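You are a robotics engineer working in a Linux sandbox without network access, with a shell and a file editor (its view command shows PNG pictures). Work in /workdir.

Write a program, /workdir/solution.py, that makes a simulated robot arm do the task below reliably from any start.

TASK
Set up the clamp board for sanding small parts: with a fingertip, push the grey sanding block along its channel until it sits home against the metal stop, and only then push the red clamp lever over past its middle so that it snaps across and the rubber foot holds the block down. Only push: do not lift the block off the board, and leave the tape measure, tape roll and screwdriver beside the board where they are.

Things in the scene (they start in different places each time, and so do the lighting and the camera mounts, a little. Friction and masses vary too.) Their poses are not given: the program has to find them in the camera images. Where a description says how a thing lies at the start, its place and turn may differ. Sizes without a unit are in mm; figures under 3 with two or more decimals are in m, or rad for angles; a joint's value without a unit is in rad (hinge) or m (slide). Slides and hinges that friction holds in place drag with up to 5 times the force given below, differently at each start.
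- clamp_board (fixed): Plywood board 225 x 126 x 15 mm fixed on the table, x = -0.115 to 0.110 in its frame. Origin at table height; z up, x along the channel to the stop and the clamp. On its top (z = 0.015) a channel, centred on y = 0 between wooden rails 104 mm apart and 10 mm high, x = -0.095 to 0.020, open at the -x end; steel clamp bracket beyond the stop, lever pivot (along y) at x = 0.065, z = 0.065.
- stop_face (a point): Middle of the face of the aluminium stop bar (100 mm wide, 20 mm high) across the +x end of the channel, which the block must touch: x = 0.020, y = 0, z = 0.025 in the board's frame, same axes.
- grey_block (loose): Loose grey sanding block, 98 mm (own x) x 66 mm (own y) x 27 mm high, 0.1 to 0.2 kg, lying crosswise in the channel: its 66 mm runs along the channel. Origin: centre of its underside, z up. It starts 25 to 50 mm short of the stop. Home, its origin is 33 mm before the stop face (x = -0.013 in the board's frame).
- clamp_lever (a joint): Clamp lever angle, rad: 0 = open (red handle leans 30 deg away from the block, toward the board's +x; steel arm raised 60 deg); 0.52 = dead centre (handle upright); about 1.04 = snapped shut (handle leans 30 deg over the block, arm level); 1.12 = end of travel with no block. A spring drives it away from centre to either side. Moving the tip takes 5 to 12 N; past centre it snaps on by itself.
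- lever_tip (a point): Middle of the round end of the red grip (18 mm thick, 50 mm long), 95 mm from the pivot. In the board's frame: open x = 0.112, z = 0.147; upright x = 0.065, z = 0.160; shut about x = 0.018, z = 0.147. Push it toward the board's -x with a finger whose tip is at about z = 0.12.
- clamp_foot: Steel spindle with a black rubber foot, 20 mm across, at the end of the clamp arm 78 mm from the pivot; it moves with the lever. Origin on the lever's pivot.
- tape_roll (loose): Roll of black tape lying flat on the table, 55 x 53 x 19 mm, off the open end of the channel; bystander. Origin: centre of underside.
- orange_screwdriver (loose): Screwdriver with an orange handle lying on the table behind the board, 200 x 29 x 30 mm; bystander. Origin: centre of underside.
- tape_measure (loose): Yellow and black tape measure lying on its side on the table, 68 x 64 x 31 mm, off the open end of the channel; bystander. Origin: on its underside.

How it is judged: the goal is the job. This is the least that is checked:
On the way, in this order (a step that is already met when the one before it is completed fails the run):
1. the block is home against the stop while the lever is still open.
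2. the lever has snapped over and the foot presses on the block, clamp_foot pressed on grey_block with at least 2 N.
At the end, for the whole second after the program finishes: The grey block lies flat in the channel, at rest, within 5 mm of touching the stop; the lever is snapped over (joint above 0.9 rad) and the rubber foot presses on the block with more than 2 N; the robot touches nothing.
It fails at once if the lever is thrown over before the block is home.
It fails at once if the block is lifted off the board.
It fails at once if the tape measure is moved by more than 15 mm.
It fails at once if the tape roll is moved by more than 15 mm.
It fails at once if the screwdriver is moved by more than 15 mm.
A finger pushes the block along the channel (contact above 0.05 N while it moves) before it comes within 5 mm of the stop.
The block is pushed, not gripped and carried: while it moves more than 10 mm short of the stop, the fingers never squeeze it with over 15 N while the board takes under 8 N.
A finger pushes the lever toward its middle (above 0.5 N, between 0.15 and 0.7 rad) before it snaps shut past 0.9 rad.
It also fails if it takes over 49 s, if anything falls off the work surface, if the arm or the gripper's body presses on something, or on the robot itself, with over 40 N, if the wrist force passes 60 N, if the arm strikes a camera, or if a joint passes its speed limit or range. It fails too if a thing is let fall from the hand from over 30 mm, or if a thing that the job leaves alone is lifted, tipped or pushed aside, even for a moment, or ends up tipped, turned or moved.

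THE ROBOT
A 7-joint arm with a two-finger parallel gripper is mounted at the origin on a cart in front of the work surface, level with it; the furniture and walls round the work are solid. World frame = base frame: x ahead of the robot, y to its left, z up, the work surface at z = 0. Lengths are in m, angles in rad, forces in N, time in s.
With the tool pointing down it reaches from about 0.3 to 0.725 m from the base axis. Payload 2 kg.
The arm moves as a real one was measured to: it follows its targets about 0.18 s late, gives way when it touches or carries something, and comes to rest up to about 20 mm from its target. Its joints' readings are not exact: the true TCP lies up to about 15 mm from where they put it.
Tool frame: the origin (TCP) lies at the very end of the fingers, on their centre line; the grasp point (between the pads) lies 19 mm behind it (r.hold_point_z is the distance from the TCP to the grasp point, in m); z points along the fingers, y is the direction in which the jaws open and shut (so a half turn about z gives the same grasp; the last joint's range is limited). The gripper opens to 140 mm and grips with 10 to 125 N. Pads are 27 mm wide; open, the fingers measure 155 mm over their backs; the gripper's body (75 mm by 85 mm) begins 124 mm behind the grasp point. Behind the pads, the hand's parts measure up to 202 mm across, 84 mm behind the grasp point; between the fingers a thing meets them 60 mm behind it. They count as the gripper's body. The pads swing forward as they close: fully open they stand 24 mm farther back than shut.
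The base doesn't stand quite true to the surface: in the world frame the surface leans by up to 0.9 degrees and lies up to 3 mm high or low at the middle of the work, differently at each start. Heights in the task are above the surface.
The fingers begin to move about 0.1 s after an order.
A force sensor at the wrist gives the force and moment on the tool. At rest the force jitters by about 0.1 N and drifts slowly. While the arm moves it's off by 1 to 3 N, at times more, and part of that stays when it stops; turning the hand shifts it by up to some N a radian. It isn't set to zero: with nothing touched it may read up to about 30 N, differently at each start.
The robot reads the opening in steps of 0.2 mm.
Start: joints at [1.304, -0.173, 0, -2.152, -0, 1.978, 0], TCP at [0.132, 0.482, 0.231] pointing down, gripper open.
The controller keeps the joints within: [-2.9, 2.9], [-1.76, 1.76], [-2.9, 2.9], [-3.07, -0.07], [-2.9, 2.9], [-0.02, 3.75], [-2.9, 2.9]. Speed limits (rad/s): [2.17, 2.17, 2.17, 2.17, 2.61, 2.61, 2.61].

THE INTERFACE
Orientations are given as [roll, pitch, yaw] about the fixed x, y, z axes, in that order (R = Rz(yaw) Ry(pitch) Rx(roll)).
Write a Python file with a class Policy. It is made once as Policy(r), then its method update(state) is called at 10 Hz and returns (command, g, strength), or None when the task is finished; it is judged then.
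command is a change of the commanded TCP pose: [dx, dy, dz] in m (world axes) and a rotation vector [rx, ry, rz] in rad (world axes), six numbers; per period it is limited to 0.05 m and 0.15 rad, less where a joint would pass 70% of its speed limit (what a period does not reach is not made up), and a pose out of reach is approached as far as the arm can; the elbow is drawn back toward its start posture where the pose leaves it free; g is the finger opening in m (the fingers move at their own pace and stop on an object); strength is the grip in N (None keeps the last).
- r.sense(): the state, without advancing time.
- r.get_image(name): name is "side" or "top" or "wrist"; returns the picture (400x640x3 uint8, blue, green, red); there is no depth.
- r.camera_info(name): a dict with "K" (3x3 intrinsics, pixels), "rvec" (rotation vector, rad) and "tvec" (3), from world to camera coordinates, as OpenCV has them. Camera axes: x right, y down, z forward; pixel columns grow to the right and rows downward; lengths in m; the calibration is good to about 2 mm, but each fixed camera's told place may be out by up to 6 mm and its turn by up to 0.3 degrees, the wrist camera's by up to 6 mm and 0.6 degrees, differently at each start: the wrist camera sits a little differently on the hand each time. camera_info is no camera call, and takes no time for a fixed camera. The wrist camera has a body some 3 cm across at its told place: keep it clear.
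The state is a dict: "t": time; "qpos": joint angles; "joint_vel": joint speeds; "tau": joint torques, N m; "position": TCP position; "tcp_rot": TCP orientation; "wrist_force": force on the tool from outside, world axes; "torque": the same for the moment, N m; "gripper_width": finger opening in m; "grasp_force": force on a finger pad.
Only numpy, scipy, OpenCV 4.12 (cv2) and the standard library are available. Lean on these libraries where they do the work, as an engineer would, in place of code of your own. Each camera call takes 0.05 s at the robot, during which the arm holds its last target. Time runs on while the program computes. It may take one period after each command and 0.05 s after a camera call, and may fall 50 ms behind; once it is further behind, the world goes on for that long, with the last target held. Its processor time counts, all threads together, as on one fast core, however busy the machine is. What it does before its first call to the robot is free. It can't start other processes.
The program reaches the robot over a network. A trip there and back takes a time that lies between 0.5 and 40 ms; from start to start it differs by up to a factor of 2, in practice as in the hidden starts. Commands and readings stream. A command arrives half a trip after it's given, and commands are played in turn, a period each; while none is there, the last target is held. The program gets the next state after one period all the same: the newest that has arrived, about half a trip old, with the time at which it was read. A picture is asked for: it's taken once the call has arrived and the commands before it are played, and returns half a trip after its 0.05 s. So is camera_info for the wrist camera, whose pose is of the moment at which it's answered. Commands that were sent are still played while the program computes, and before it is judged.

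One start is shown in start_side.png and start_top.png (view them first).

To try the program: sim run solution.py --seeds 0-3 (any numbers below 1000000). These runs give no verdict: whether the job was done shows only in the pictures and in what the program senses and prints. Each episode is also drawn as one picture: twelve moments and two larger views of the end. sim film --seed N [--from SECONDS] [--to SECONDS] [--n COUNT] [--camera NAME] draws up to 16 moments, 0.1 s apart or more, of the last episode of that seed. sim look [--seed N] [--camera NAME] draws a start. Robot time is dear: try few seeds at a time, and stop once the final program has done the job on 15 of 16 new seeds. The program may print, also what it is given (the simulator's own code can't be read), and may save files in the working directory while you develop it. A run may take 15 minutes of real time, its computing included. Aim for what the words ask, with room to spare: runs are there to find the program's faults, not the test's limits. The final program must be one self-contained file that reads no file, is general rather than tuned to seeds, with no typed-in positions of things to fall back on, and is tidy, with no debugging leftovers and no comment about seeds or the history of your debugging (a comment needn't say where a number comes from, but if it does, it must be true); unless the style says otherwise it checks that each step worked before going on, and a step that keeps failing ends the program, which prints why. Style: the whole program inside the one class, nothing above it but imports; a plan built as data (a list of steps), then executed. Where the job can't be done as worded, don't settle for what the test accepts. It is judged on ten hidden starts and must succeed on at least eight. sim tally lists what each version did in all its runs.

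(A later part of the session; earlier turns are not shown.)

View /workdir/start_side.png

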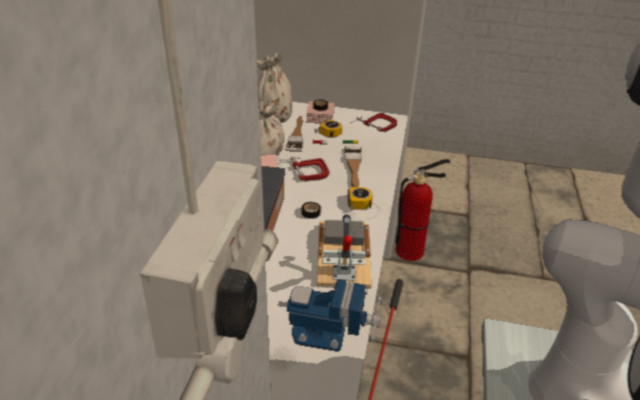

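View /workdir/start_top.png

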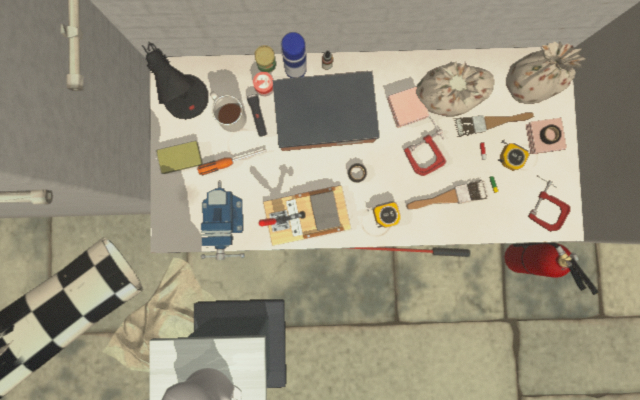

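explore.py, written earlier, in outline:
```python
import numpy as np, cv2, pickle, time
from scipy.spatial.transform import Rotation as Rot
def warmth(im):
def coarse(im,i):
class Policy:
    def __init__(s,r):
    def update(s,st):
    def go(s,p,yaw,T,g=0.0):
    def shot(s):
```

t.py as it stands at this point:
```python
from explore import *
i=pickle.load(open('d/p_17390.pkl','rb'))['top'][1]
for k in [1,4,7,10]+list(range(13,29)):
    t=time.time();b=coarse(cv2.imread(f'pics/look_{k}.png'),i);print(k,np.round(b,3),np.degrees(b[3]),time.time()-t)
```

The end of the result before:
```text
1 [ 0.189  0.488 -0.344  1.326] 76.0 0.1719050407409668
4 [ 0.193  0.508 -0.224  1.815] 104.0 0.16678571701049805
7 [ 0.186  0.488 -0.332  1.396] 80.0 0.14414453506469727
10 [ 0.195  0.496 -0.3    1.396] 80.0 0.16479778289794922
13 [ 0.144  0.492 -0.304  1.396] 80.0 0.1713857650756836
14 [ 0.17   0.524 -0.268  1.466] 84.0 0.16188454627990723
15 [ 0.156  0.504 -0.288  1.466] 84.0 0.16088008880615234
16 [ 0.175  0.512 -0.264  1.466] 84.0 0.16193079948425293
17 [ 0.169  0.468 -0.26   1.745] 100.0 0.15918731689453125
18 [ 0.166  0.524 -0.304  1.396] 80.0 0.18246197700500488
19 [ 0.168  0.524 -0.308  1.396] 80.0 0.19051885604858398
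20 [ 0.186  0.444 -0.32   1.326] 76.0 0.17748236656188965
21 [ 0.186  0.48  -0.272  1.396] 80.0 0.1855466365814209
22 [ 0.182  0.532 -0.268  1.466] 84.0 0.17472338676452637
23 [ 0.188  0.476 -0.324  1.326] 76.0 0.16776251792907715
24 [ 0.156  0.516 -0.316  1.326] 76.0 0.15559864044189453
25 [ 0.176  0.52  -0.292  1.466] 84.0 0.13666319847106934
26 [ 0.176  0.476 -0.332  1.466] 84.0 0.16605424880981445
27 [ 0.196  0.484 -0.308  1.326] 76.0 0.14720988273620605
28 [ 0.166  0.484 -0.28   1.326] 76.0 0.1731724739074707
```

```bash
cd /workdir; sim run explore.py --seeds 1; cat > v.py <<'E'
import cv2,numpy as np,pickle,glob
top,b,sh,log=pickle.load(open(glob.glob('d/e_*')[0],'rb'))
im=[s[0] for s in sh]
cv2.imwrite('m.png',np.vstack([np.hstack(im[i*3:i*3+3]) for i in range(3)]))
from scipy.spatial.transform import Rotation as Rot
np.set_printoptions(precision=4,suppress=True,linewidth=200)
for _,i,st in sh:
    R=cv2.Rodrigues(i['rvec'])[0];c=-R.T@i['tvec'];T=Rot.from_euler('xyz',st['tcp_rot']).as_matrix()
    print(T.T@(c-st['position']),Rot.from_matrix(R@T).as_rotvec())
E
python3 v.py
```

View /workdir/m.png

```text
seed 1: ran (28.32 s)
  peaks (forces smoothed over 0.04 s; joint_speed as a share of its limit): {'wrist_N': 0.82, 'joint_speed': 0.27}
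  printed:
    (0.19292035698890686, np.float64(0.5080000000000002), np.float64(-0.22399999999999953), np.float64(1.8151424220741028))
    6.0667 [ 0.5346 -0.3307  0.22  ] [ 0.0012  0.0006 -0.0045] [-3.1357 -0.0065 -1.3155] -1.32645023151569 [  0.356  -10.0718  -4.9071] 0.0 [-0.3079  0.2286 -0.2701 -1.7083  0.0647  1.937   0.7215]
    8.675 [ 0.537  -0.3404  0.13  ] [-0.0018  0.0049 -0.0011] [ 3.1344  0.019  -1.3193] -1.3264502315156903 [  0.449  -10.0534  -4.7343] 0.0 [-0.4637  0.3232 -0.111  -1.7857  0.0493  2.0877  0.7251]
    11.2833 [ 0.5382 -0.3453  0.07  ] [-0.0022  0.0048  0.0001] [ 3.1339  0.0176 -1.3197] -1.3264502315156903 [ 0.9242 -9.9623 -4.8589] 0.0 [-0.5206  0.4008 -0.053  -1.8281  0.0337  2.2099  0.7296]
    13.8917 [ 0.5382 -0.3453  0.07  ] [-0.0022  0.0048 -0.0001] [ 3.1338  0.0177 -1.3197] -1.3264502315156903 [ 0.9089 -9.9866 -5.0188] 0.010032 [-0.5384  0.4008 -0.0334 -1.8281  0.0242  2.2102  0.7356]
    16.4917 [ 0.5346 -0.3307  0.22  ] [ 0.0049  0.0006 -0.0056] [-3.128   0.0027 -1.3181] -1.3264502315156903 [-0.0262 -9.9452 -5.11  ] 0.0 [-0.5394  0.2332 -0.0174 -1.6945  0.0169  1.935   0.7559]
    19.0917 [ 0.508 -0.224  0.22 ] [ 0.001   0.0028 -0.003 ] [ 3.131   0.0265 -1.3188] -1.3264502315156903 [  0.5342 -10.4903  -5.0223] 0.0 [-0.461   0.0253  0.0434 -1.9542  0.0142  1.9547  0.8956]
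    21.6917 [ 0.4935 -0.1658  0.21  ] [ 0.0003  0.002  -0.003 ] [ 3.1247  0.0221 -1.318 ] -1.3264502315156903 [ 0.499  -9.9496 -4.8205] 0.0 [-0.379  -0.0705  0.052  -2.0944  0.0142  1.9978  0.9846]
    24.2917 [ 0.4741 -0.0882  0.2   ] [-0.0008  0.0001 -0.0028] [ 3.1163  0.0111 -1.3158] -1.3264502315156903 [  0.4944 -10.0395  -4.9623] 0.0 [-0.2637 -0.1773  0.0765 -2.2383  0.0142  2.0338  1.1206]
    26.9 [ 0.4741 -0.0882  0.2   ] [-0.0005  0.0017 -0.0027] [ 3.1192  0.0168 -1.3178] -1.3264502315156903 [ 0.7524 -9.9348 -4.9459] 0.13992 [-0.2259 -0.1774  0.04   -2.2387  0.0142  2.034   1.1244]
seed 1 drawn, picture: /workdir/pics/film_2_1.png
1 run
[-0.0669  0.0047 -0.2243] [ 0.1601 -0.1613  1.566 ]
[-0.0669  0.0046 -0.2243] [ 0.1599 -0.1613  1.566 ]
[-0.0669  0.0046 -0.2243] [ 0.1599 -0.1613  1.566 ]
[-0.0669  0.0046 -0.2243] [ 0.1599 -0.1613  1.566 ]
[-0.0669  0.0046 -0.2243] [ 0.1599 -0.1613  1.566 ]
[-0.0669  0.0046 -0.2243] [ 0.1599 -0.1613  1.566 ]
[-0.0669  0.0047 -0.2243] [ 0.1599 -0.1613  1.566 ]
[-0.0669  0.0046 -0.2243] [ 0.1599 -0.1613  1.566 ]
[-0.0669  0.0046 -0.2243] [ 0.1599 -0.1613  1.566 ]
```

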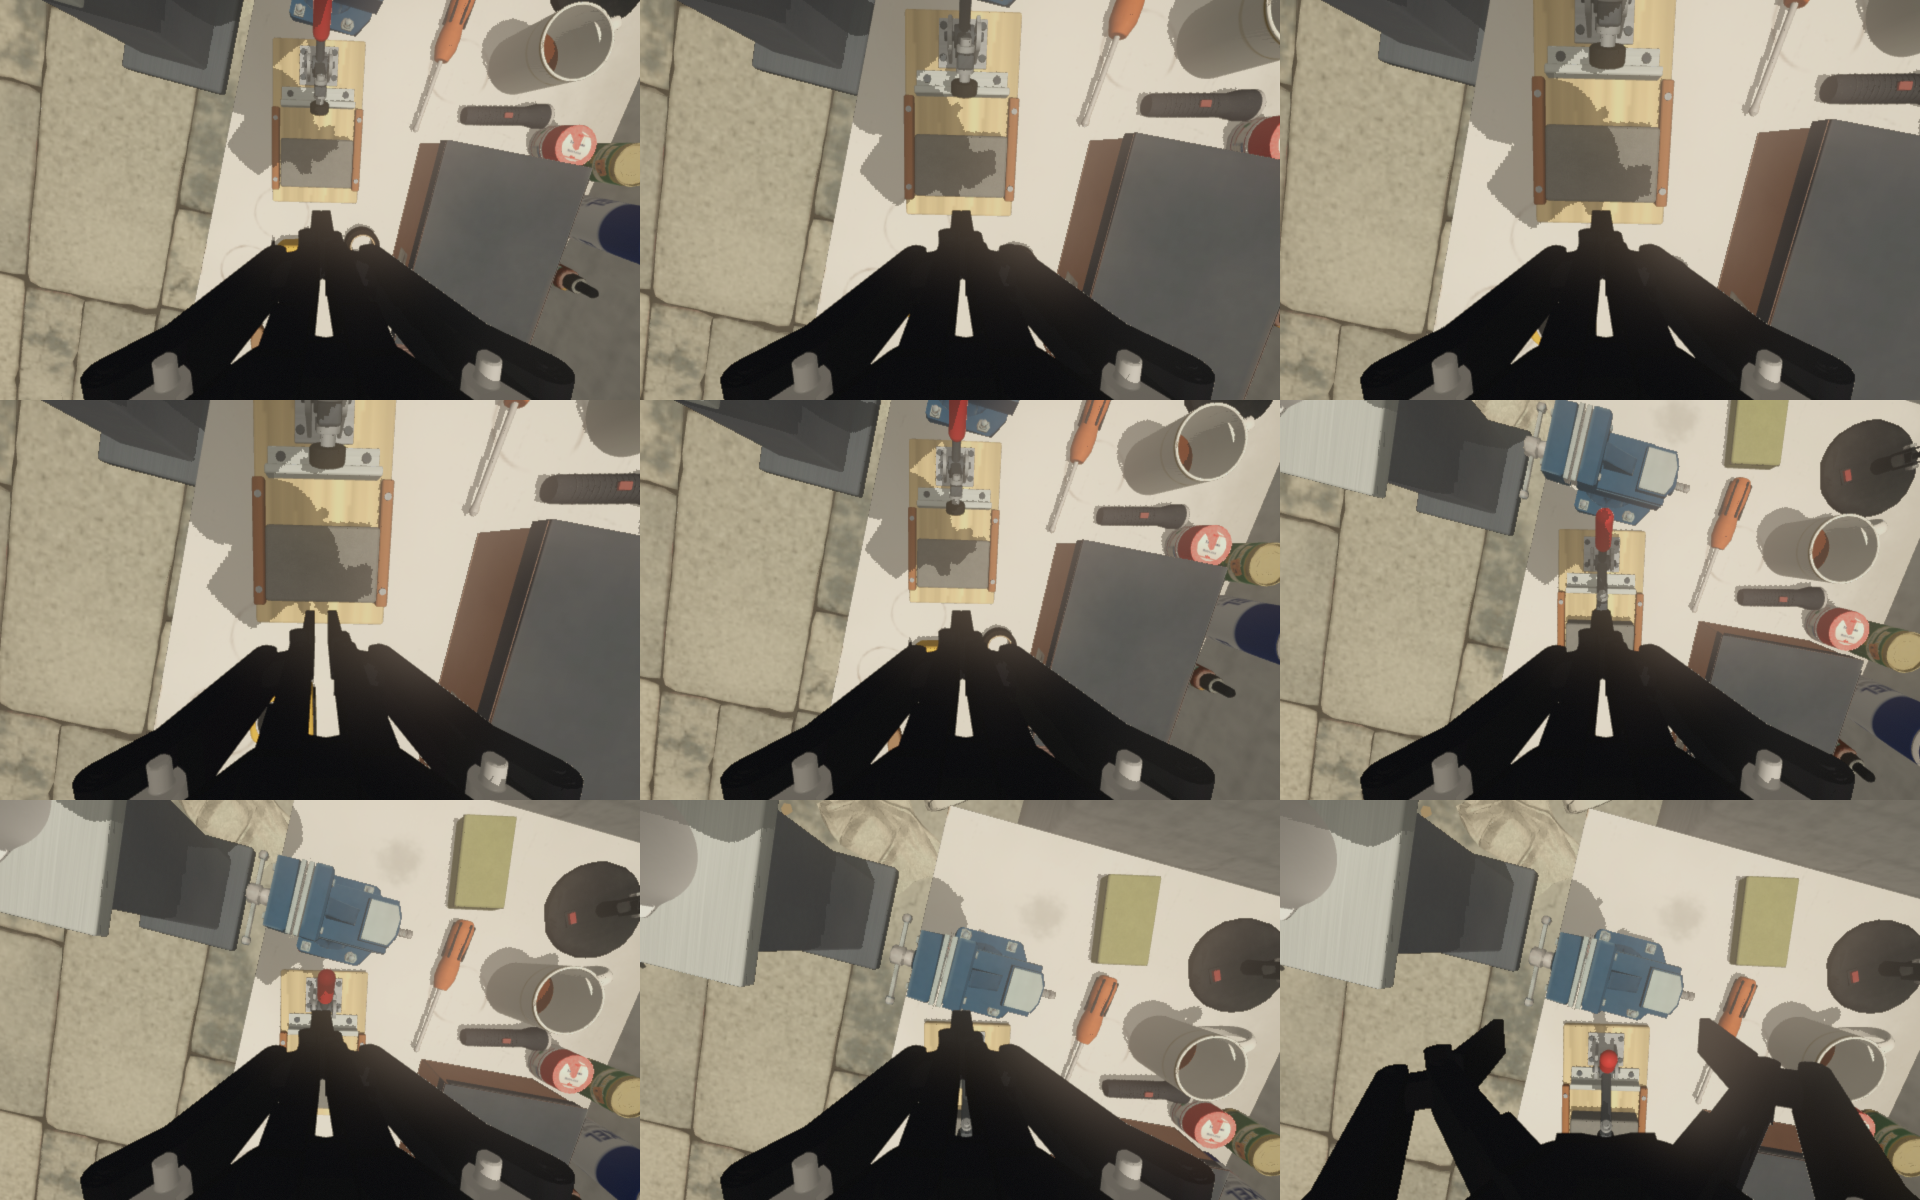

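```bash
cd /workdir; cat > v.py <<'E'
import cv2,numpy as np,pickle,glob
from explore import warmth
top,b,sh,log=pickle.load(open(glob.glob('d/e_*')[0],'rb'))
o=[]
for k in (0,1,2):
    im=sh[k][0][0:250,240:400]
    w=cv2.cvtColor(np.clip(warmth(im)*600+40,0,255).astype(np.uint8),cv2.COLOR_GRAY2BGR)
    o.append(np.vstack([cv2.resize(x,None,fx=3.6,fy=3.6,interpolation=cv2.INTER_CUBIC) for x in (im,w)]))
cv2.imwrite('m.png',np.hstack(o))
from scipy.spatial.transform import Rotation as Rot
np.set_printoptions(precision=4,suppress=True,linewidth=200)
for _,i,st in sh[:1]:
    T=Rot.from_euler('xyz',st['tcp_rot']).as_matrix()
    print(cv2.projectPoints(np.array([st['position']+T@[-.0135,y,0] for y in (-.007,0,.007)]),i['rvec'],i['tvec'],i['K'],None)[0])
for s in log[55:140:2]: print(round(s['t'],2),s['cmd'][:3],(s['position']-s['cmd'][:3])*1000,s['wrist_force'])
E
python3 v.py
```

View /workdir/m.png

```text
[[[332.8564 204.8109]]

 [[324.0852 204.8012]]

 [[315.3136 204.7914]]]
5.57 [ 0.5346 -0.3307  0.22  ] [-1.0251 -1.5848 -3.8314] [ 0.7542 -9.7942 -4.7758]
5.77 [ 0.5346 -0.3307  0.22  ] [-0.0174 -0.651  -4.1216] [  0.1495 -10.0104  -4.92  ]
5.97 [ 0.5346 -0.3307  0.22  ] [ 0.8212  0.1915 -4.425 ] [-0.1394 -9.9231 -5.0695]
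6.28 [ 0.5347 -0.3312  0.2156] [ 1.8068  1.7527 -0.3487] [ 0.0519 -9.9475 -4.9858]
6.47 [ 0.535  -0.3324  0.2042] [ 1.8036  3.5885 10.6749] [ 0.4442 -9.9209 -5.0695]
6.67 [ 0.5355 -0.3341  0.1883] [ 0.8051  5.8386 22.5497] [  0.3241 -10.1303  -4.6314]
6.88 [ 0.5359 -0.3361  0.1705] [-1.9183  7.8377 28.3244] [ 0.8216 -9.9612 -4.7183]
7.08 [ 0.5364 -0.3379  0.1533] [-2.0846  7.7672 27.7067] [  0.3344 -10.0083  -4.4958]
7.28 [ 0.5368 -0.3394  0.1394] [-2.0925  7.3802 23.1328] [  0.6711 -10.5199  -5.2651]
7.47 [ 0.537  -0.3403  0.1311] [-2.1161  6.6414 15.2155] [  0.4352 -10.0258  -4.7373]
7.67 [ 0.537  -0.3404  0.13  ] [-2.0773  5.5994  4.6634] [  0.7407 -10.4511  -5.2155]
7.88 [ 0.537  -0.3404  0.13  ] [-2.0588  5.1218 -0.3214] [  0.6932 -10.0124  -5.2912]
8.07 [ 0.537  -0.3404  0.13  ] [-1.8219  5.0041 -0.5886] [  0.6504 -10.0729  -4.8208]
8.28 [ 0.537  -0.3404  0.13  ] [-1.7823  4.9838 -0.7641] [  0.4608 -10.0375  -4.8109]
8.47 [ 0.537  -0.3404  0.13  ] [-1.7872  4.9422 -0.9201] [  0.6416 -10.1023  -4.8931]
8.68 [ 0.537  -0.3405  0.1292] [-1.8065  4.9744 -0.2922] [  0.449  -10.0534  -4.7343]
8.98 [ 0.5372 -0.3409  0.1238] [-1.881   5.3855  5.0523] [ 0.3373 -9.9033 -4.8318]
9.18 [ 0.5373 -0.3417  0.1144] [-1.8074  5.9675 13.5165] [  0.7147 -10.0886  -4.4456]
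9.38 [ 0.5376 -0.3426  0.103 ] [-2.1759  6.4122 18.7808] [ -0.0632 -10.074   -4.8584]
9.58 [ 0.5378 -0.3436  0.0911] [-2.4415  6.5045 19.5893] [ 0.2774 -9.4237 -4.4388]
9.78 [ 0.538  -0.3444  0.0805] [-2.5098  6.3607 17.7797] [  0.246  -10.4091  -4.6585]
9.98 [ 0.5382 -0.3451  0.0729] [-2.5207  6.0085 13.7434] [ 0.5409 -9.8659 -5.4237]
10.18 [ 0.5382 -0.3453  0.07  ] [-2.4761  5.4536  7.138 ] [ 0.8719 -9.7655 -4.644 ]
10.38 [ 0.5382 -0.3453  0.07  ] [-2.3814  4.9579  1.3424] [  0.6937 -10.0846  -5.0703]
10.58 [ 0.5382 -0.3453  0.07  ] [-2.2564  4.8177  0.1567] [ 0.7841 -9.8321 -4.7343]
10.78 [ 0.5382 -0.3453  0.07  ] [-2.1532  4.7961  0.1417] [ 0.7873 -9.6909 -4.9681]
10.98 [ 0.5382 -0.3453  0.07  ] [-2.15    4.7876  0.1106] [ 0.8069 -9.8707 -4.8758]
11.18 [ 0.5382 -0.3453  0.07  ] [-2.1541  4.7884  0.0775] [ 0.8715 -9.8748 -4.9323]
11.49 [ 0.5382 -0.3453  0.07  ] [-2.1541  4.7905  0.0427] [ 0.8715 -9.9137 -4.9786]
11.69 [ 0.5382 -0.3453  0.07  ] [-2.1455  4.7914  0.0307] [ 0.8231 -9.9421 -4.9558]
11.89 [ 0.5382 -0.3453  0.07  ] [-2.1448  4.8065  0.007 ] [  1.0174 -10.0102  -5.0039]
12.09 [ 0.5382 -0.3453  0.07  ] [-2.1534  4.7983 -0.0095] [  0.946  -10.0493  -4.934 ]
12.29 [ 0.5382 -0.3453  0.07  ] [-2.1579  4.7928 -0.0245] [ 0.9346 -9.959  -4.8426]
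12.49 [ 0.5382 -0.3453  0.07  ] [-2.1569  4.7973 -0.0393] [ 0.8674 -9.9763 -4.7904]
12.69 [ 0.5382 -0.3453  0.07  ] [-2.1587  4.7979 -0.0521] [ 0.7888 -9.8833 -4.715 ]
12.89 [ 0.5382 -0.3453  0.07  ] [-2.1592  4.7985 -0.0634] [  0.8704 -10.0295  -4.8955]
13.09 [ 0.5382 -0.3453  0.07  ] [-2.1582  4.7989 -0.0712] [ 0.9694 -9.9345 -5.0194]
13.29 [ 0.5382 -0.3453  0.07  ] [-2.158   4.7993 -0.0791] [ 0.7271 -9.9444 -4.7946]
13.49 [ 0.5382 -0.3453  0.07  ] [-2.1591  4.7995 -0.0878] [ 0.8613 -9.9547 -4.8886]
13.69 [ 0.5382 -0.3453  0.07  ] [-2.1612  4.8002 -0.0951] [ 0.8386 -9.9442 -4.7844]
13.89 [ 0.5382 -0.3451  0.0719] [-2.1122  4.6163 -2.0104] [ 0.9089 -9.9866 -5.0188]
14.19 [ 0.5379 -0.3438  0.0856] [ -1.7766   3.304  -15.7073] [  0.8275 -10.0111  -4.7485]
14.39 [ 0.5373 -0.3415  0.1089] [ -0.4648   1.1105 -37.7977] [  0.3468 -10.1338  -5.5782]
```

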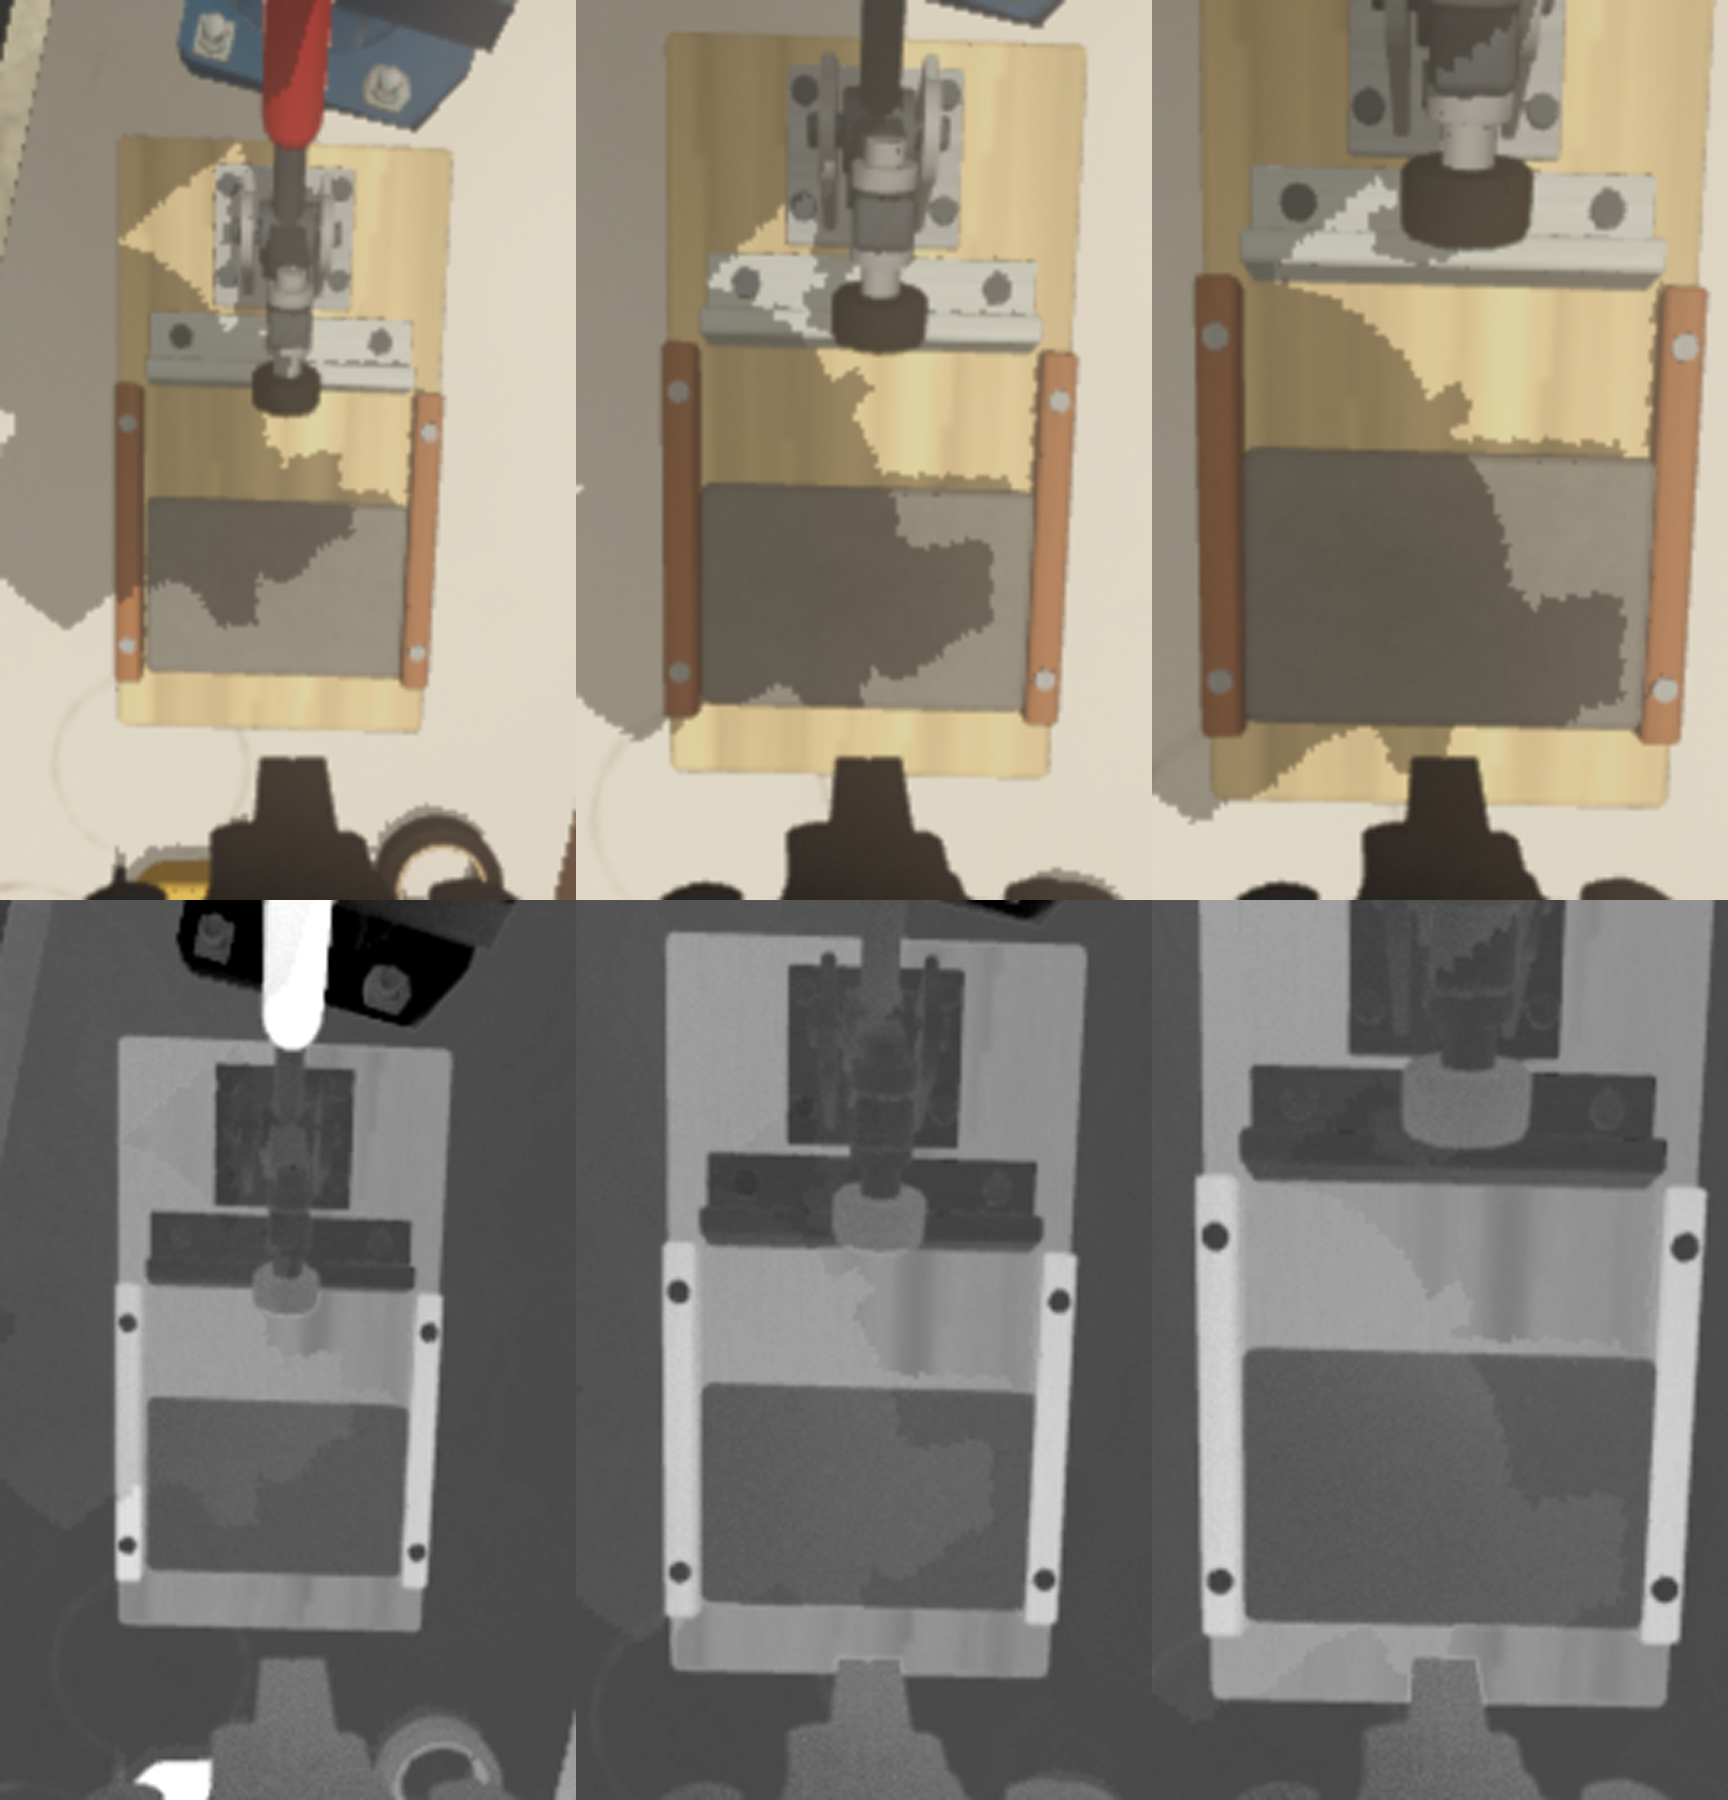

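```bash
cd /workdir; cat > solution.py <<'E'
import cv2
import numpy as np
from scipy.ndimage import gaussian_filter1d, map_coordinates
from scipy.optimize import least_squares
from scipy.spatial.transform import Rotation


class Policy:
    """Push the sanding block home with a fingertip, then throw the clamp lever.

    The top camera finds the board roughly. The wrist camera then measures the board, block
    and lever against the fingertip, which cancels most of the arm's and the camera's errors.
    The hand points down with the wrist camera on the lever's side, and pushes with the edge
    of its pads. Lengths are in m and, unless said otherwise, in the board's frame.
    """

    class Failed(Exception):
        """An action or a check did not give what it should."""

    PERIOD = 0.1
    TRIES = 3
    LAST_TRY_AT = 38.0          # s; a later try could not be finished in time

    BOARD_ENDS = (-0.115, 0.110)
    BOARD_HALF_WIDTH = 0.063
    BOARD_TOP = 0.015
    RAIL_TOP = 0.025
    BLOCK_TOP = 0.042
    BLOCK_HOME = -0.046         # x of the block's rear face when it touches the stop
    PIVOT = np.array([0.065, 0.0, 0.065])
    DEAD_CENTRE = 0.52
    GRIP_MIDDLE = 0.075         # from the pivot to the middle of the red grip
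    PAD_HALF_WIDTH = 0.0135

    SHUT, NOTCH, OPEN = 0.0, 0.006, 0.14    # finger openings; the notch seats the round grip
    BLOCK_PUSH_Z = 0.028
    LEVER_PUSH_Z = 0.132        # below the lever's tip, above the vice that stands behind it
    TRAVEL_Z = 0.21             # clear of the lever at any angle
    BUMP_FORCE = 10.0           # N; ends a move that should touch nothing

    def __init__(self, r):
        self.r = r
        self.state = None
        self.target = None          # commanded TCP position, world frame
        self.yaw = None             # commanded yaw of the hand
        self.opening = self.SHUT
        self.origin = None          # the board's origin and axes in the world frame
        self.axes = None
        self.camera_shift = np.zeros(3)     # correction of the wrist camera's place, tool frame
        self.block_rear = None
        self.block_gap = None
        self.lever_angle = None
        self.lever_y = None
        self.program = self.execute(self.make_plan())

    def update(self, state):
        self.state = state
        return next(self.program, None)

    # ---- The plan ----

    def make_plan(self):
        """Each step has actions to do and actions that check the result, as (method, arguments...).

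        A point that depends on a measurement is a function, called when the move starts.
        """
        def behind_block(z):
            return lambda: (self.block_rear - self.PAD_HALF_WIDTH - 0.009, 0.0, z)

        def behind_lever(z):
            return lambda: (0.143, self.lever_y, z)

        block_view = (-0.105, 0.0, 0.15)
        lever_view = (0.04, 0.0, self.TRAVEL_Z)
        above_block_view = (*block_view[:2], self.TRAVEL_Z)
        look_at_block = [(self.move, block_view, 0.15), (self.measure_block,)]
        look_at_lever = [(self.set_fingers, self.OPEN), (self.move, lever_view, 0.15),
                         (self.measure_lever,)]
        return [
            {"name": "find the board",
             "do": [],
             "check": [(self.find_board,)]},
            {"name": "go to the channel's open end",
             "do": [(self.travel, above_block_view), (self.move, block_view, 0.12)],
             "check": [(self.find_fingertip,), (self.measure_block,)]},
            {"name": "push the block home",
             "do": [(self.move, behind_block(0.06), 0.12),
                    (self.move, behind_block(self.BLOCK_PUSH_Z), 0.05),
                    (self.push, self.BLOCK_HOME - self.PAD_HALF_WIDTH + 0.010, 0.018, 7.0),
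                    (self.back_off, -0.012)],
             "check": look_at_block + [(self.expect_block_home,)]},
            {"name": "go to the lever",
             "do": [(self.rise, self.TRAVEL_Z)],
             "check": look_at_lever},
            {"name": "throw the lever",
             "do": [(self.set_fingers, self.NOTCH),
                    (self.move, behind_lever(self.TRAVEL_Z - 0.02), 0.12),
                    (self.move, behind_lever(self.LEVER_PUSH_Z), 0.06),
                    (self.push, 0.064, 0.03, 30.0),
                    (self.back_off, 0.012),
                    (self.rise, self.TRAVEL_Z)],
             "check": look_at_lever + [(self.expect_lever_shut,)]},
            {"name": "see that the block is still home",
             "do": [(self.move, above_block_view, 0.15)],
             "check": look_at_block + [(self.expect_block_home,)]},
        ]

    def execute(self, plan):
        self.target = np.array(self.state["position"])
        self.yaw = self.state["tcp_rot"][2]
        for step in plan:
            for attempt in range(1, self.TRIES + 1):
                trouble = yield from self.perform(step["do"])
                if trouble:
                    print(f"{step['name']}: {trouble}")
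                    yield from self.rise(self.TRAVEL_Z)
                trouble = yield from self.perform(step["check"])
                if not trouble:
                    break
                print(f"{step['name']}, try {attempt}: {trouble}")
                if attempt == self.TRIES or self.state["t"] > self.LAST_TRY_AT:
                    print(f"Giving up: could not {step['name']}.")
                    return
                yield self.command()
        print(f"Done: block {1000 * self.block_gap:.1f} mm from the stop, "
              f"lever at {self.lever_angle:.2f} rad.")

    def perform(self, actions):
        """Run actions in turn; return what went wrong, or None. Motions yield their commands."""
        try:
            for action, *arguments in actions:
                yield from action(*arguments) or ()
        except self.Failed as failure:
            return str(failure)
        return None

    def expect_block_home(self):
        if abs(self.block_gap) > 0.003:
            raise self.Failed(f"the block is {1000 * self.block_gap:.1f} mm from the stop")

    def expect_lever_shut(self):
        if self.lever_angle < 0.9:
            raise self.Failed(f"the lever stands at {self.lever_angle:.2f} rad")

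    # ---- Motion ----

    def command(self, shift=(0.0, 0.0, 0.0), turn=0.0):
        self.target = self.target + shift
        self.yaw += turn
        return np.r_[shift, 0.0, 0.0, turn], self.opening, 40.0

    def to_world(self, point):
        return self.origin + np.asarray(point) @ self.axes.T

    def tip(self):
        return (self.state["position"] - self.origin) @ self.axes

    def set_fingers(self, opening):
        self.opening = opening

    def glide(self, shift, speed, turn=0.0, guarded=True):
        """Move smoothly by shift (world frame), steering out any sideways drift."""
        start = np.array(self.state["position"])
        rest_force = np.array(self.state["wrist_force"])
        length = np.linalg.norm(shift)
        along = shift / max(length, 1e-9)
        duration = max(1.5 * length / speed, 1.5 * abs(turn), 0.4)
        phase = np.linspace(0.0, 1.0, int(duration / self.PERIOD) + 2)
        for part in np.diff(phase ** 2 * (3.0 - 2.0 * phase)):
            if guarded:
                self.guard(rest_force)
            drift = self.state["position"] - start
            drift -= along * (drift @ along)
            yield self.command(part * shift - 0.1 * drift, part * turn)
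        for _ in range(3):
            if guarded:
                self.guard(rest_force)
            yield self.command()

    def guard(self, rest_force):
        force = np.linalg.norm(self.state["wrist_force"] - rest_force)
        if force > self.BUMP_FORCE:
            raise self.Failed(f"the hand met something, with {force:.0f} N")

    def travel(self, point):
        """The long move to the board, turning the hand into line with the channel."""
        facing = np.arctan2(-self.axes[1, 0], -self.axes[0, 0])
        goal = self.to_world(point)
        yield from self.glide(goal - self.state["position"], 0.32, facing - self.yaw, guarded=False)

    def move(self, point, speed):
        """Go to a point and correct the target until the arm rests there."""
        goal = self.to_world(point() if callable(point) else point)
        rest_force = np.array(self.state["wrist_force"])
        if np.linalg.norm(goal - self.state["position"]) > 0.005:
            yield from self.glide(goal - self.state["position"], speed)
        for _ in range(12):
            self.guard(rest_force)
            error = goal - self.state["position"]
            if np.linalg.norm(error) < 0.0015 and np.abs(self.state["joint_vel"]).max() < 0.015:
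                return
            yield self.command(0.2 * error)
        if np.linalg.norm(error) > 0.006:
            raise self.Failed(f"the arm stopped {1000 * np.linalg.norm(error):.0f} mm off its goal")

    def rise(self, z):
        yield from self.glide(self.axes[:, 2] * (z - self.tip()[2]), 0.15, guarded=False)

    def back_off(self, dx):
        """Take the load off the finger and draw it back along the channel."""
        lead = (self.target - self.state["position"]) @ self.axes[:, 0]
        dx -= lead if lead * dx < 0.0 else 0.0
        yield from self.glide(self.axes[:, 0] * dx, 0.08, guarded=False)

    def push(self, end_x, speed, max_force):
        """Push along the channel until the fingertip is at end_x or is resisted with max_force."""
        start = self.tip()
        rest_force = np.array(self.state["wrist_force"])
        sign = np.sign(end_x - start[0])
        stride = speed * self.PERIOD
        for _ in range(int((abs(end_x - start[0]) + 0.04) / stride)):
            force = (self.state["wrist_force"] - rest_force) @ self.axes
            if -sign * force[0] > max_force or sign * (self.tip()[0] - end_x) > -2.0 * stride:
                return
            if np.linalg.norm(force[1:]) > 20.0:
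                raise self.Failed("the finger is forced out of line")
            shift = 0.2 * (start - self.tip())
            shift[0] = sign * stride
            yield self.command(self.axes @ shift)
        raise self.Failed("the push stalled")

    # ---- Vision ----

    def photograph(self, name):
        """Return a picture, and the camera's intrinsics, rotation and place in the world."""
        image = self.r.get_image(name)
        info = self.r.camera_info(name)
        rotation = Rotation.from_rotvec(np.ravel(info["rvec"])).as_matrix()
        place = -rotation.T @ np.ravel(info["tvec"])
        if name == "wrist":
            place = place + Rotation.from_euler("xyz", self.state["tcp_rot"]).apply(self.camera_shift)
        return image, (np.asarray(info["K"]), rotation, place)

    @staticmethod
    def project(camera, points):
        intrinsics, rotation, place = camera
        rays = (points - place) @ (intrinsics @ rotation).T
        return rays[..., :2] / rays[..., 2:]

    @staticmethod
    def ray(camera, pixel):
        intrinsics, rotation, _ = camera
        return np.linalg.solve(intrinsics @ rotation, np.r_[pixel, 1.0])

    @staticmethod
    def warmth(image):
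        """Red against blue: high on wood, low on table, block and metal, in sun or shade."""
        blue, _, red = cv2.split(image.astype(np.float32))
        return (red - blue) / (red + blue + 30.0)

    def match_board(self, warmth, camera, centre, reach, yaws):
        """Set the board's pose to the best match of its pattern of wood, within reach of centre."""
        cell, half = 0.004, 36
        corner = np.asarray(centre[:2]) - reach - half * cell
        size = tuple(int(2 * (extent / cell + half)) + 1 for extent in reach)
        intrinsics, rotation, place = camera
        plane = np.column_stack([(cell, 0, 0), (0, cell, 0), np.r_[corner, self.BOARD_TOP] - place])
        plan_view = cv2.warpPerspective(np.clip(warmth, 0.0, 0.35), intrinsics @ rotation @ plane, size,
                                        flags=cv2.INTER_LINEAR | cv2.WARP_INVERSE_MAP)
        grid_x, grid_y = np.meshgrid(*2 * [np.arange(-half, half + 1) * cell])
        matches = []
        for yaw in yaws:
            x = grid_x * np.cos(yaw) + grid_y * np.sin(yaw)
            y = grid_y * np.cos(yaw) - grid_x * np.sin(yaw)
            board, surround, block_range, block, stop, clamp = (
                (x > low) & (x < high) & (np.abs(y) < half_width) for low, high, half_width in (
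                    (*self.BOARD_ENDS, self.BOARD_HALF_WIDTH), (-0.127, 0.122, 0.075),
                    (-0.096, -0.005, 0.049), (-0.071, -0.030, 0.049),
                    (0.020, 0.040, 0.050), (0.0, 0.130, 0.024)))
            wood = board & ~(block_range | stop | clamp)
            other = surround & ~(board | clamp) | block | stop | clamp & (x > 0.04) & (x < 0.09)
            pattern = (wood / wood.sum() - other / other.sum()).astype(np.float32)
            _, score, _, where = cv2.minMaxLoc(cv2.matchTemplate(plan_view, pattern, cv2.TM_CCORR))
            matches.append((score, where, yaw))
        score, where, yaw = max(matches)
        if score < 0.06:
            raise self.Failed("the board is not to be seen")
        self.origin = np.r_[corner + (np.array(where) + half) * cell, 0.0]
        self.axes = Rotation.from_euler("z", yaw).as_matrix()

    def find_board(self):
        """Search all that the arm can reach ahead of it, in the top camera's picture."""
        image, camera = self.photograph("top")
        self.match_board(self.warmth(image), camera, (0.5, 0.0), (0.25, 0.6),
                         np.radians(np.arange(0, 360, 4)))

    def find_fingertip(self):
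        """Correct the wrist camera's place, so that the shut fingertip is where it is seen."""
        image, camera = self.photograph("wrist")
        tool = Rotation.from_euler("xyz", self.state["tcp_rot"])
        edge = self.state["position"] + tool.apply((-self.PAD_HALF_WIDTH, 0.0, 0.0))
        expected = self.project(camera, edge)

        # The tip is a dark stub that points up the picture; score its end and both its sides.
        grey = np.log(cv2.cvtColor(image, cv2.COLOR_BGR2GRAY).astype(np.float32) + 20.0)
        down, right = (np.clip(g, -0.3, 0.3) for g in np.gradient(cv2.GaussianBlur(grey, (0, 0), 1.0)))
        offsets = np.arange(-16.0, 16.1, 0.5)
        u, v = (a[..., None] for a in np.meshgrid(expected[0] + offsets, expected[1] + offsets))
        run = np.arange(2.0, 15.0)
        flank = 9.0 + 0.12 * run

        def darkening(gradient, du, dv):
            return -map_coordinates(gradient, np.broadcast_arrays(v + dv, u + du), order=1).mean(-1)

        score = (darkening(down, run - 8.0, 0.0)
                 + darkening(right, -flank, run) - darkening(right, flank, run)) / 3.0
        best = np.unravel_index(score.argmax(), score.shape)
        if score[best] < 0.08:
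            raise self.Failed("the fingertip is not to be seen")
        sight = tool.inv().apply(self.ray(camera, (u[best][0], v[best][0])))
        to_edge = tool.inv().apply(edge - camera[2])
        self.camera_shift = self.camera_shift + to_edge - sight * to_edge[2] / sight[2]

    def trace_edges(self, warmth, camera, points, directions, reach):
        """Find where wood ends, within reach pixels of points, going along directions.

        Returns the pixels, the directions in the picture, and which points show a clear edge.
        """
        pixels = self.project(camera, self.to_world(points))
        tangents = self.project(camera, self.to_world(points + 0.001 * np.cross(directions, (0, 0, 1)))) - pixels
        normals = tangents[:, ::-1] * (1.0, -1.0) / np.linalg.norm(tangents, axis=1, keepdims=True)
        offsets = np.arange(-reach, reach + 0.1, 0.25)
        samples = pixels[:, None] + offsets[:, None] * normals[:, None]
        profiles = map_coordinates(warmth, (samples[..., 1], samples[..., 0]), order=1, mode="nearest")
        fall = -4.0 * gaussian_filter1d(profiles, 4.0, axis=1, order=1, mode="nearest")
        found = samples[np.arange(len(points)), fall.argmax(axis=1)]
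        return found, normals, fall.max(axis=1) > 0.012

    def board_outline(self, camera):
        """Points on the board's outline as the camera sees it, and their outward directions."""
        eye = (camera[2] - self.origin) @ self.axes
        outline = []
        for side in (-1.0, 1.0):
            y = side * self.BOARD_HALF_WIDTH
            outline += [(x, y, self.RAIL_TOP, 0, side, 0) for x in np.linspace(-0.085, 0.010, 14)]
            outline += [(x, y, self.BOARD_TOP, 0, side, 0) for x in np.linspace(0.035, 0.102, 10)]
            for end, outward in zip(self.BOARD_ENDS, (-1.0, 1.0)):
                outline += [(end, side * y, self.BOARD_TOP, outward, 0, 0)
                            for y in np.linspace(0.026, 0.056, 8)]
        points, directions = np.hsplit(np.array(outline), 2)
        side_face_seen = np.sum((eye - points) * directions, axis=1) > 0.0
        points[side_face_seen, 2] = 0.0
        return points, directions

    def measure_board(self):
        """Fit the board's pose to its outline in a new wrist picture; return picture and camera."""
        image, camera = self.photograph("wrist")
        warmth = self.warmth(image)
        yaw = np.arctan2(self.axes[1, 0], self.axes[0, 0])
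        self.match_board(warmth, camera, self.origin, (0.04, 0.04), yaw + np.radians(np.arange(-6, 7, 2)))
        pose = np.r_[self.origin, 0.0, 0.0, np.arctan2(self.axes[1, 0], self.axes[0, 0])]
        for reach in (10.0, 5.0):
            points, directions = self.board_outline(camera)
            found, normals, clear = self.trace_edges(warmth, camera, points, directions, reach)

            def misfit(guess):
                pixels = self.project(camera, guess[:3] + Rotation.from_euler("xyz", guess[3:]).apply(points))
                off_edge = np.sum((pixels - found) * normals, axis=1) * clear
                return np.r_[off_edge, 40.0 * guess[3:5]]   # the board is nearly level

            fit = least_squares(misfit, pose, loss="soft_l1", f_scale=0.5, x_scale=0.01, max_nfev=15)
            pose = fit.x
            self.origin, self.axes = pose[:3], Rotation.from_euler("xyz", pose[3:]).as_matrix()
        agrees = clear & (np.abs(fit.fun[:-2]) < 1.5)
        for direction in np.unique(directions, axis=0):
            if agrees[(directions == direction).all(axis=1)].mean() < 0.4:
                raise self.Failed("the board's outline does not fit the picture")
        return image, camera

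    def measure_block(self):
        """Find the block's rear face, and from it the gap to the stop at the block's worse end."""
        image, camera = self.measure_board()
        eye = (camera[2] - self.origin) @ self.axes
        ys = np.r_[np.linspace(-0.040, -0.020, 8), np.linspace(0.020, 0.040, 8)]
        points = np.array([(-0.068, y, self.BLOCK_TOP) for y in ys])
        forward = np.tile((1.0, 0.0, 0.0), (len(ys), 1))
        span = self.project(camera, self.to_world([(-0.068, 0, self.BLOCK_TOP), (-0.103, 0, self.BLOCK_TOP)]))
        found, _, clear = self.trace_edges(self.warmth(image), camera, points, forward,
                                           np.linalg.norm(span[1] - span[0]))
        rays = np.array([self.ray(camera, pixel) for pixel in found]) @ self.axes
        heights = np.where(rays[:, 0] < 0.0, self.BLOCK_TOP, self.BOARD_TOP)
        xs = eye[0] + rays[:, 0] * (heights - eye[2]) / rays[:, 2]
        ends = np.median(xs.reshape(2, -1), axis=1)
        if clear.mean() < 0.7 or np.ptp(ends) > 0.007:
            raise self.Failed("the block is not to be seen in the channel")
        self.block_rear = ends.mean()
        self.block_gap = self.BLOCK_HOME - ends.min()

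    def measure_lever(self):
        """Find the lever's angle and its place across the board from its red grip."""
        image, camera = self.measure_board()
        sweep = [(x, y, z) for x in (-0.005, 0.135) for y in (-0.022, 0.022) for z in (0.10, 0.16)]
        hull = cv2.convexHull(self.project(camera, self.to_world(sweep)).astype(np.int32))
        region = cv2.fillConvexPoly(np.zeros(image.shape[:2], np.uint8), hull, 1)
        red = region & (image[..., 2] > 1.7 * image[..., 1] + 5.0)
        count, _, stats, centres = cv2.connectedComponentsWithStats(red)
        areas = stats[1:, cv2.CC_STAT_AREA]
        if count < 2 or areas.max() < 100:
            raise self.Failed("the red grip is not to be seen")
        eye = (camera[2] - self.origin) @ self.axes - self.PIVOT
        sight = self.ray(camera, centres[1 + areas.argmax()]) @ self.axes
        along_sight = eye + np.linspace(0.0, 1.0, 2000)[:, None] * sight * -eye[2] / sight[2]
        off_arc = np.abs(np.hypot(along_sight[:, 0], along_sight[:, 2]) - self.GRIP_MIDDLE)
        x, self.lever_y, z = along_sight[off_arc.argmin()]
        self.lever_angle = self.DEAD_CENTRE - np.arctan2(x, z)
        if off_arc.min() > 0.002 or abs(self.lever_y) > 0.008:
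            raise self.Failed("the red grip is not where the board's clamp would put it")
E
cat > t.py <<'E'
import cv2,numpy as np,pickle,glob,time
from solution import Policy
from scipy.spatial.transform import Rotation as Rot
np.set_printoptions(precision=4,suppress=True,linewidth=200)
top,b,sh,log=pickle.load(open(glob.glob('d/e_*')[0],'rb'))
class R:
    def get_image(s,n): return s.c[0]
    def camera_info(s,n): return s.c[1]
r=R();p=Policy(r);r.c=top;t=time.time();p.find_board();print(p.origin,time.time()-t)
for k,s in enumerate(sh):
    r.c=s;p.state=s[2];t=time.time()
    try:
        if k in(0,1,2,4,5,6): p.find_fingertip();print('  shift',p.camera_shift)
        if k<5: p.measure_block();print('  blk',p.block_rear,p.block_gap)
        else: p.measure_lever();print('  lev',p.lever_angle,p.lever_y)
    except p.Failed as e: print(e)
    print(k,p.origin,Rot.from_matrix(p.axes).as_euler('xyz'),time.time()-t)
E
python3 t.py
```

```text
[ 0.506 -0.224  0.   ] 0.20550322532653809
  shift [-0.0041 -0.0024  0.    ]
  blk -0.08734171946610549 0.041385122850362346
0 [ 0.5108 -0.2447 -0.0004] [0.0126 0.0095 1.7975] 0.13177156448364258
  shift [-0.0041 -0.0024  0.    ]
  blk -0.08768435872918678 0.04178131029602836
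1 [ 0.5107 -0.2429  0.    ] [0.0172 0.0185 1.801 ] 0.11939644813537598
  shift [-0.0041 -0.0024  0.    ]
the board's outline does not fit the picture
2 [ 0.5112 -0.2411 -0.0001] [0.0017 0.0243 1.8042] 0.09183335304260254
the board's outline does not fit the picture
3 [ 0.5112 -0.2411 -0.0001] [0.0016 0.0241 1.8041] 0.0414280891418457
  shift [-0.0041 -0.0024  0.    ]
  blk -0.08739948231385256 0.04144753186770432
4 [ 0.5104 -0.2456 -0.0003] [0.0148 0.0113 1.797 ] 0.09994649887084961
  shift [-0.0037 -0.0024  0.    ]
the board's outline does not fit the picture
5 [ 0.5131 -0.2447 -0.    ] [-0.0024  0.0019  1.7988] 0.08554625511169434
  shift [-0.0041 -0.0024  0.    ]
the board is not to be seen
6 [ 0.5131 -0.2447 -0.    ] [-0.0024  0.0019  1.7988] 0.04805469512939453
the board is not to be seen
7 [ 0.5131 -0.2447 -0.    ] [-0.0024  0.0019  1.7988] 0.021947622299194336
the board's outline does not fit the picture
8 [ 0.5151 -0.2428  0.0117] [0.02   0.0209 1.7952] 0.09898233413696289
```

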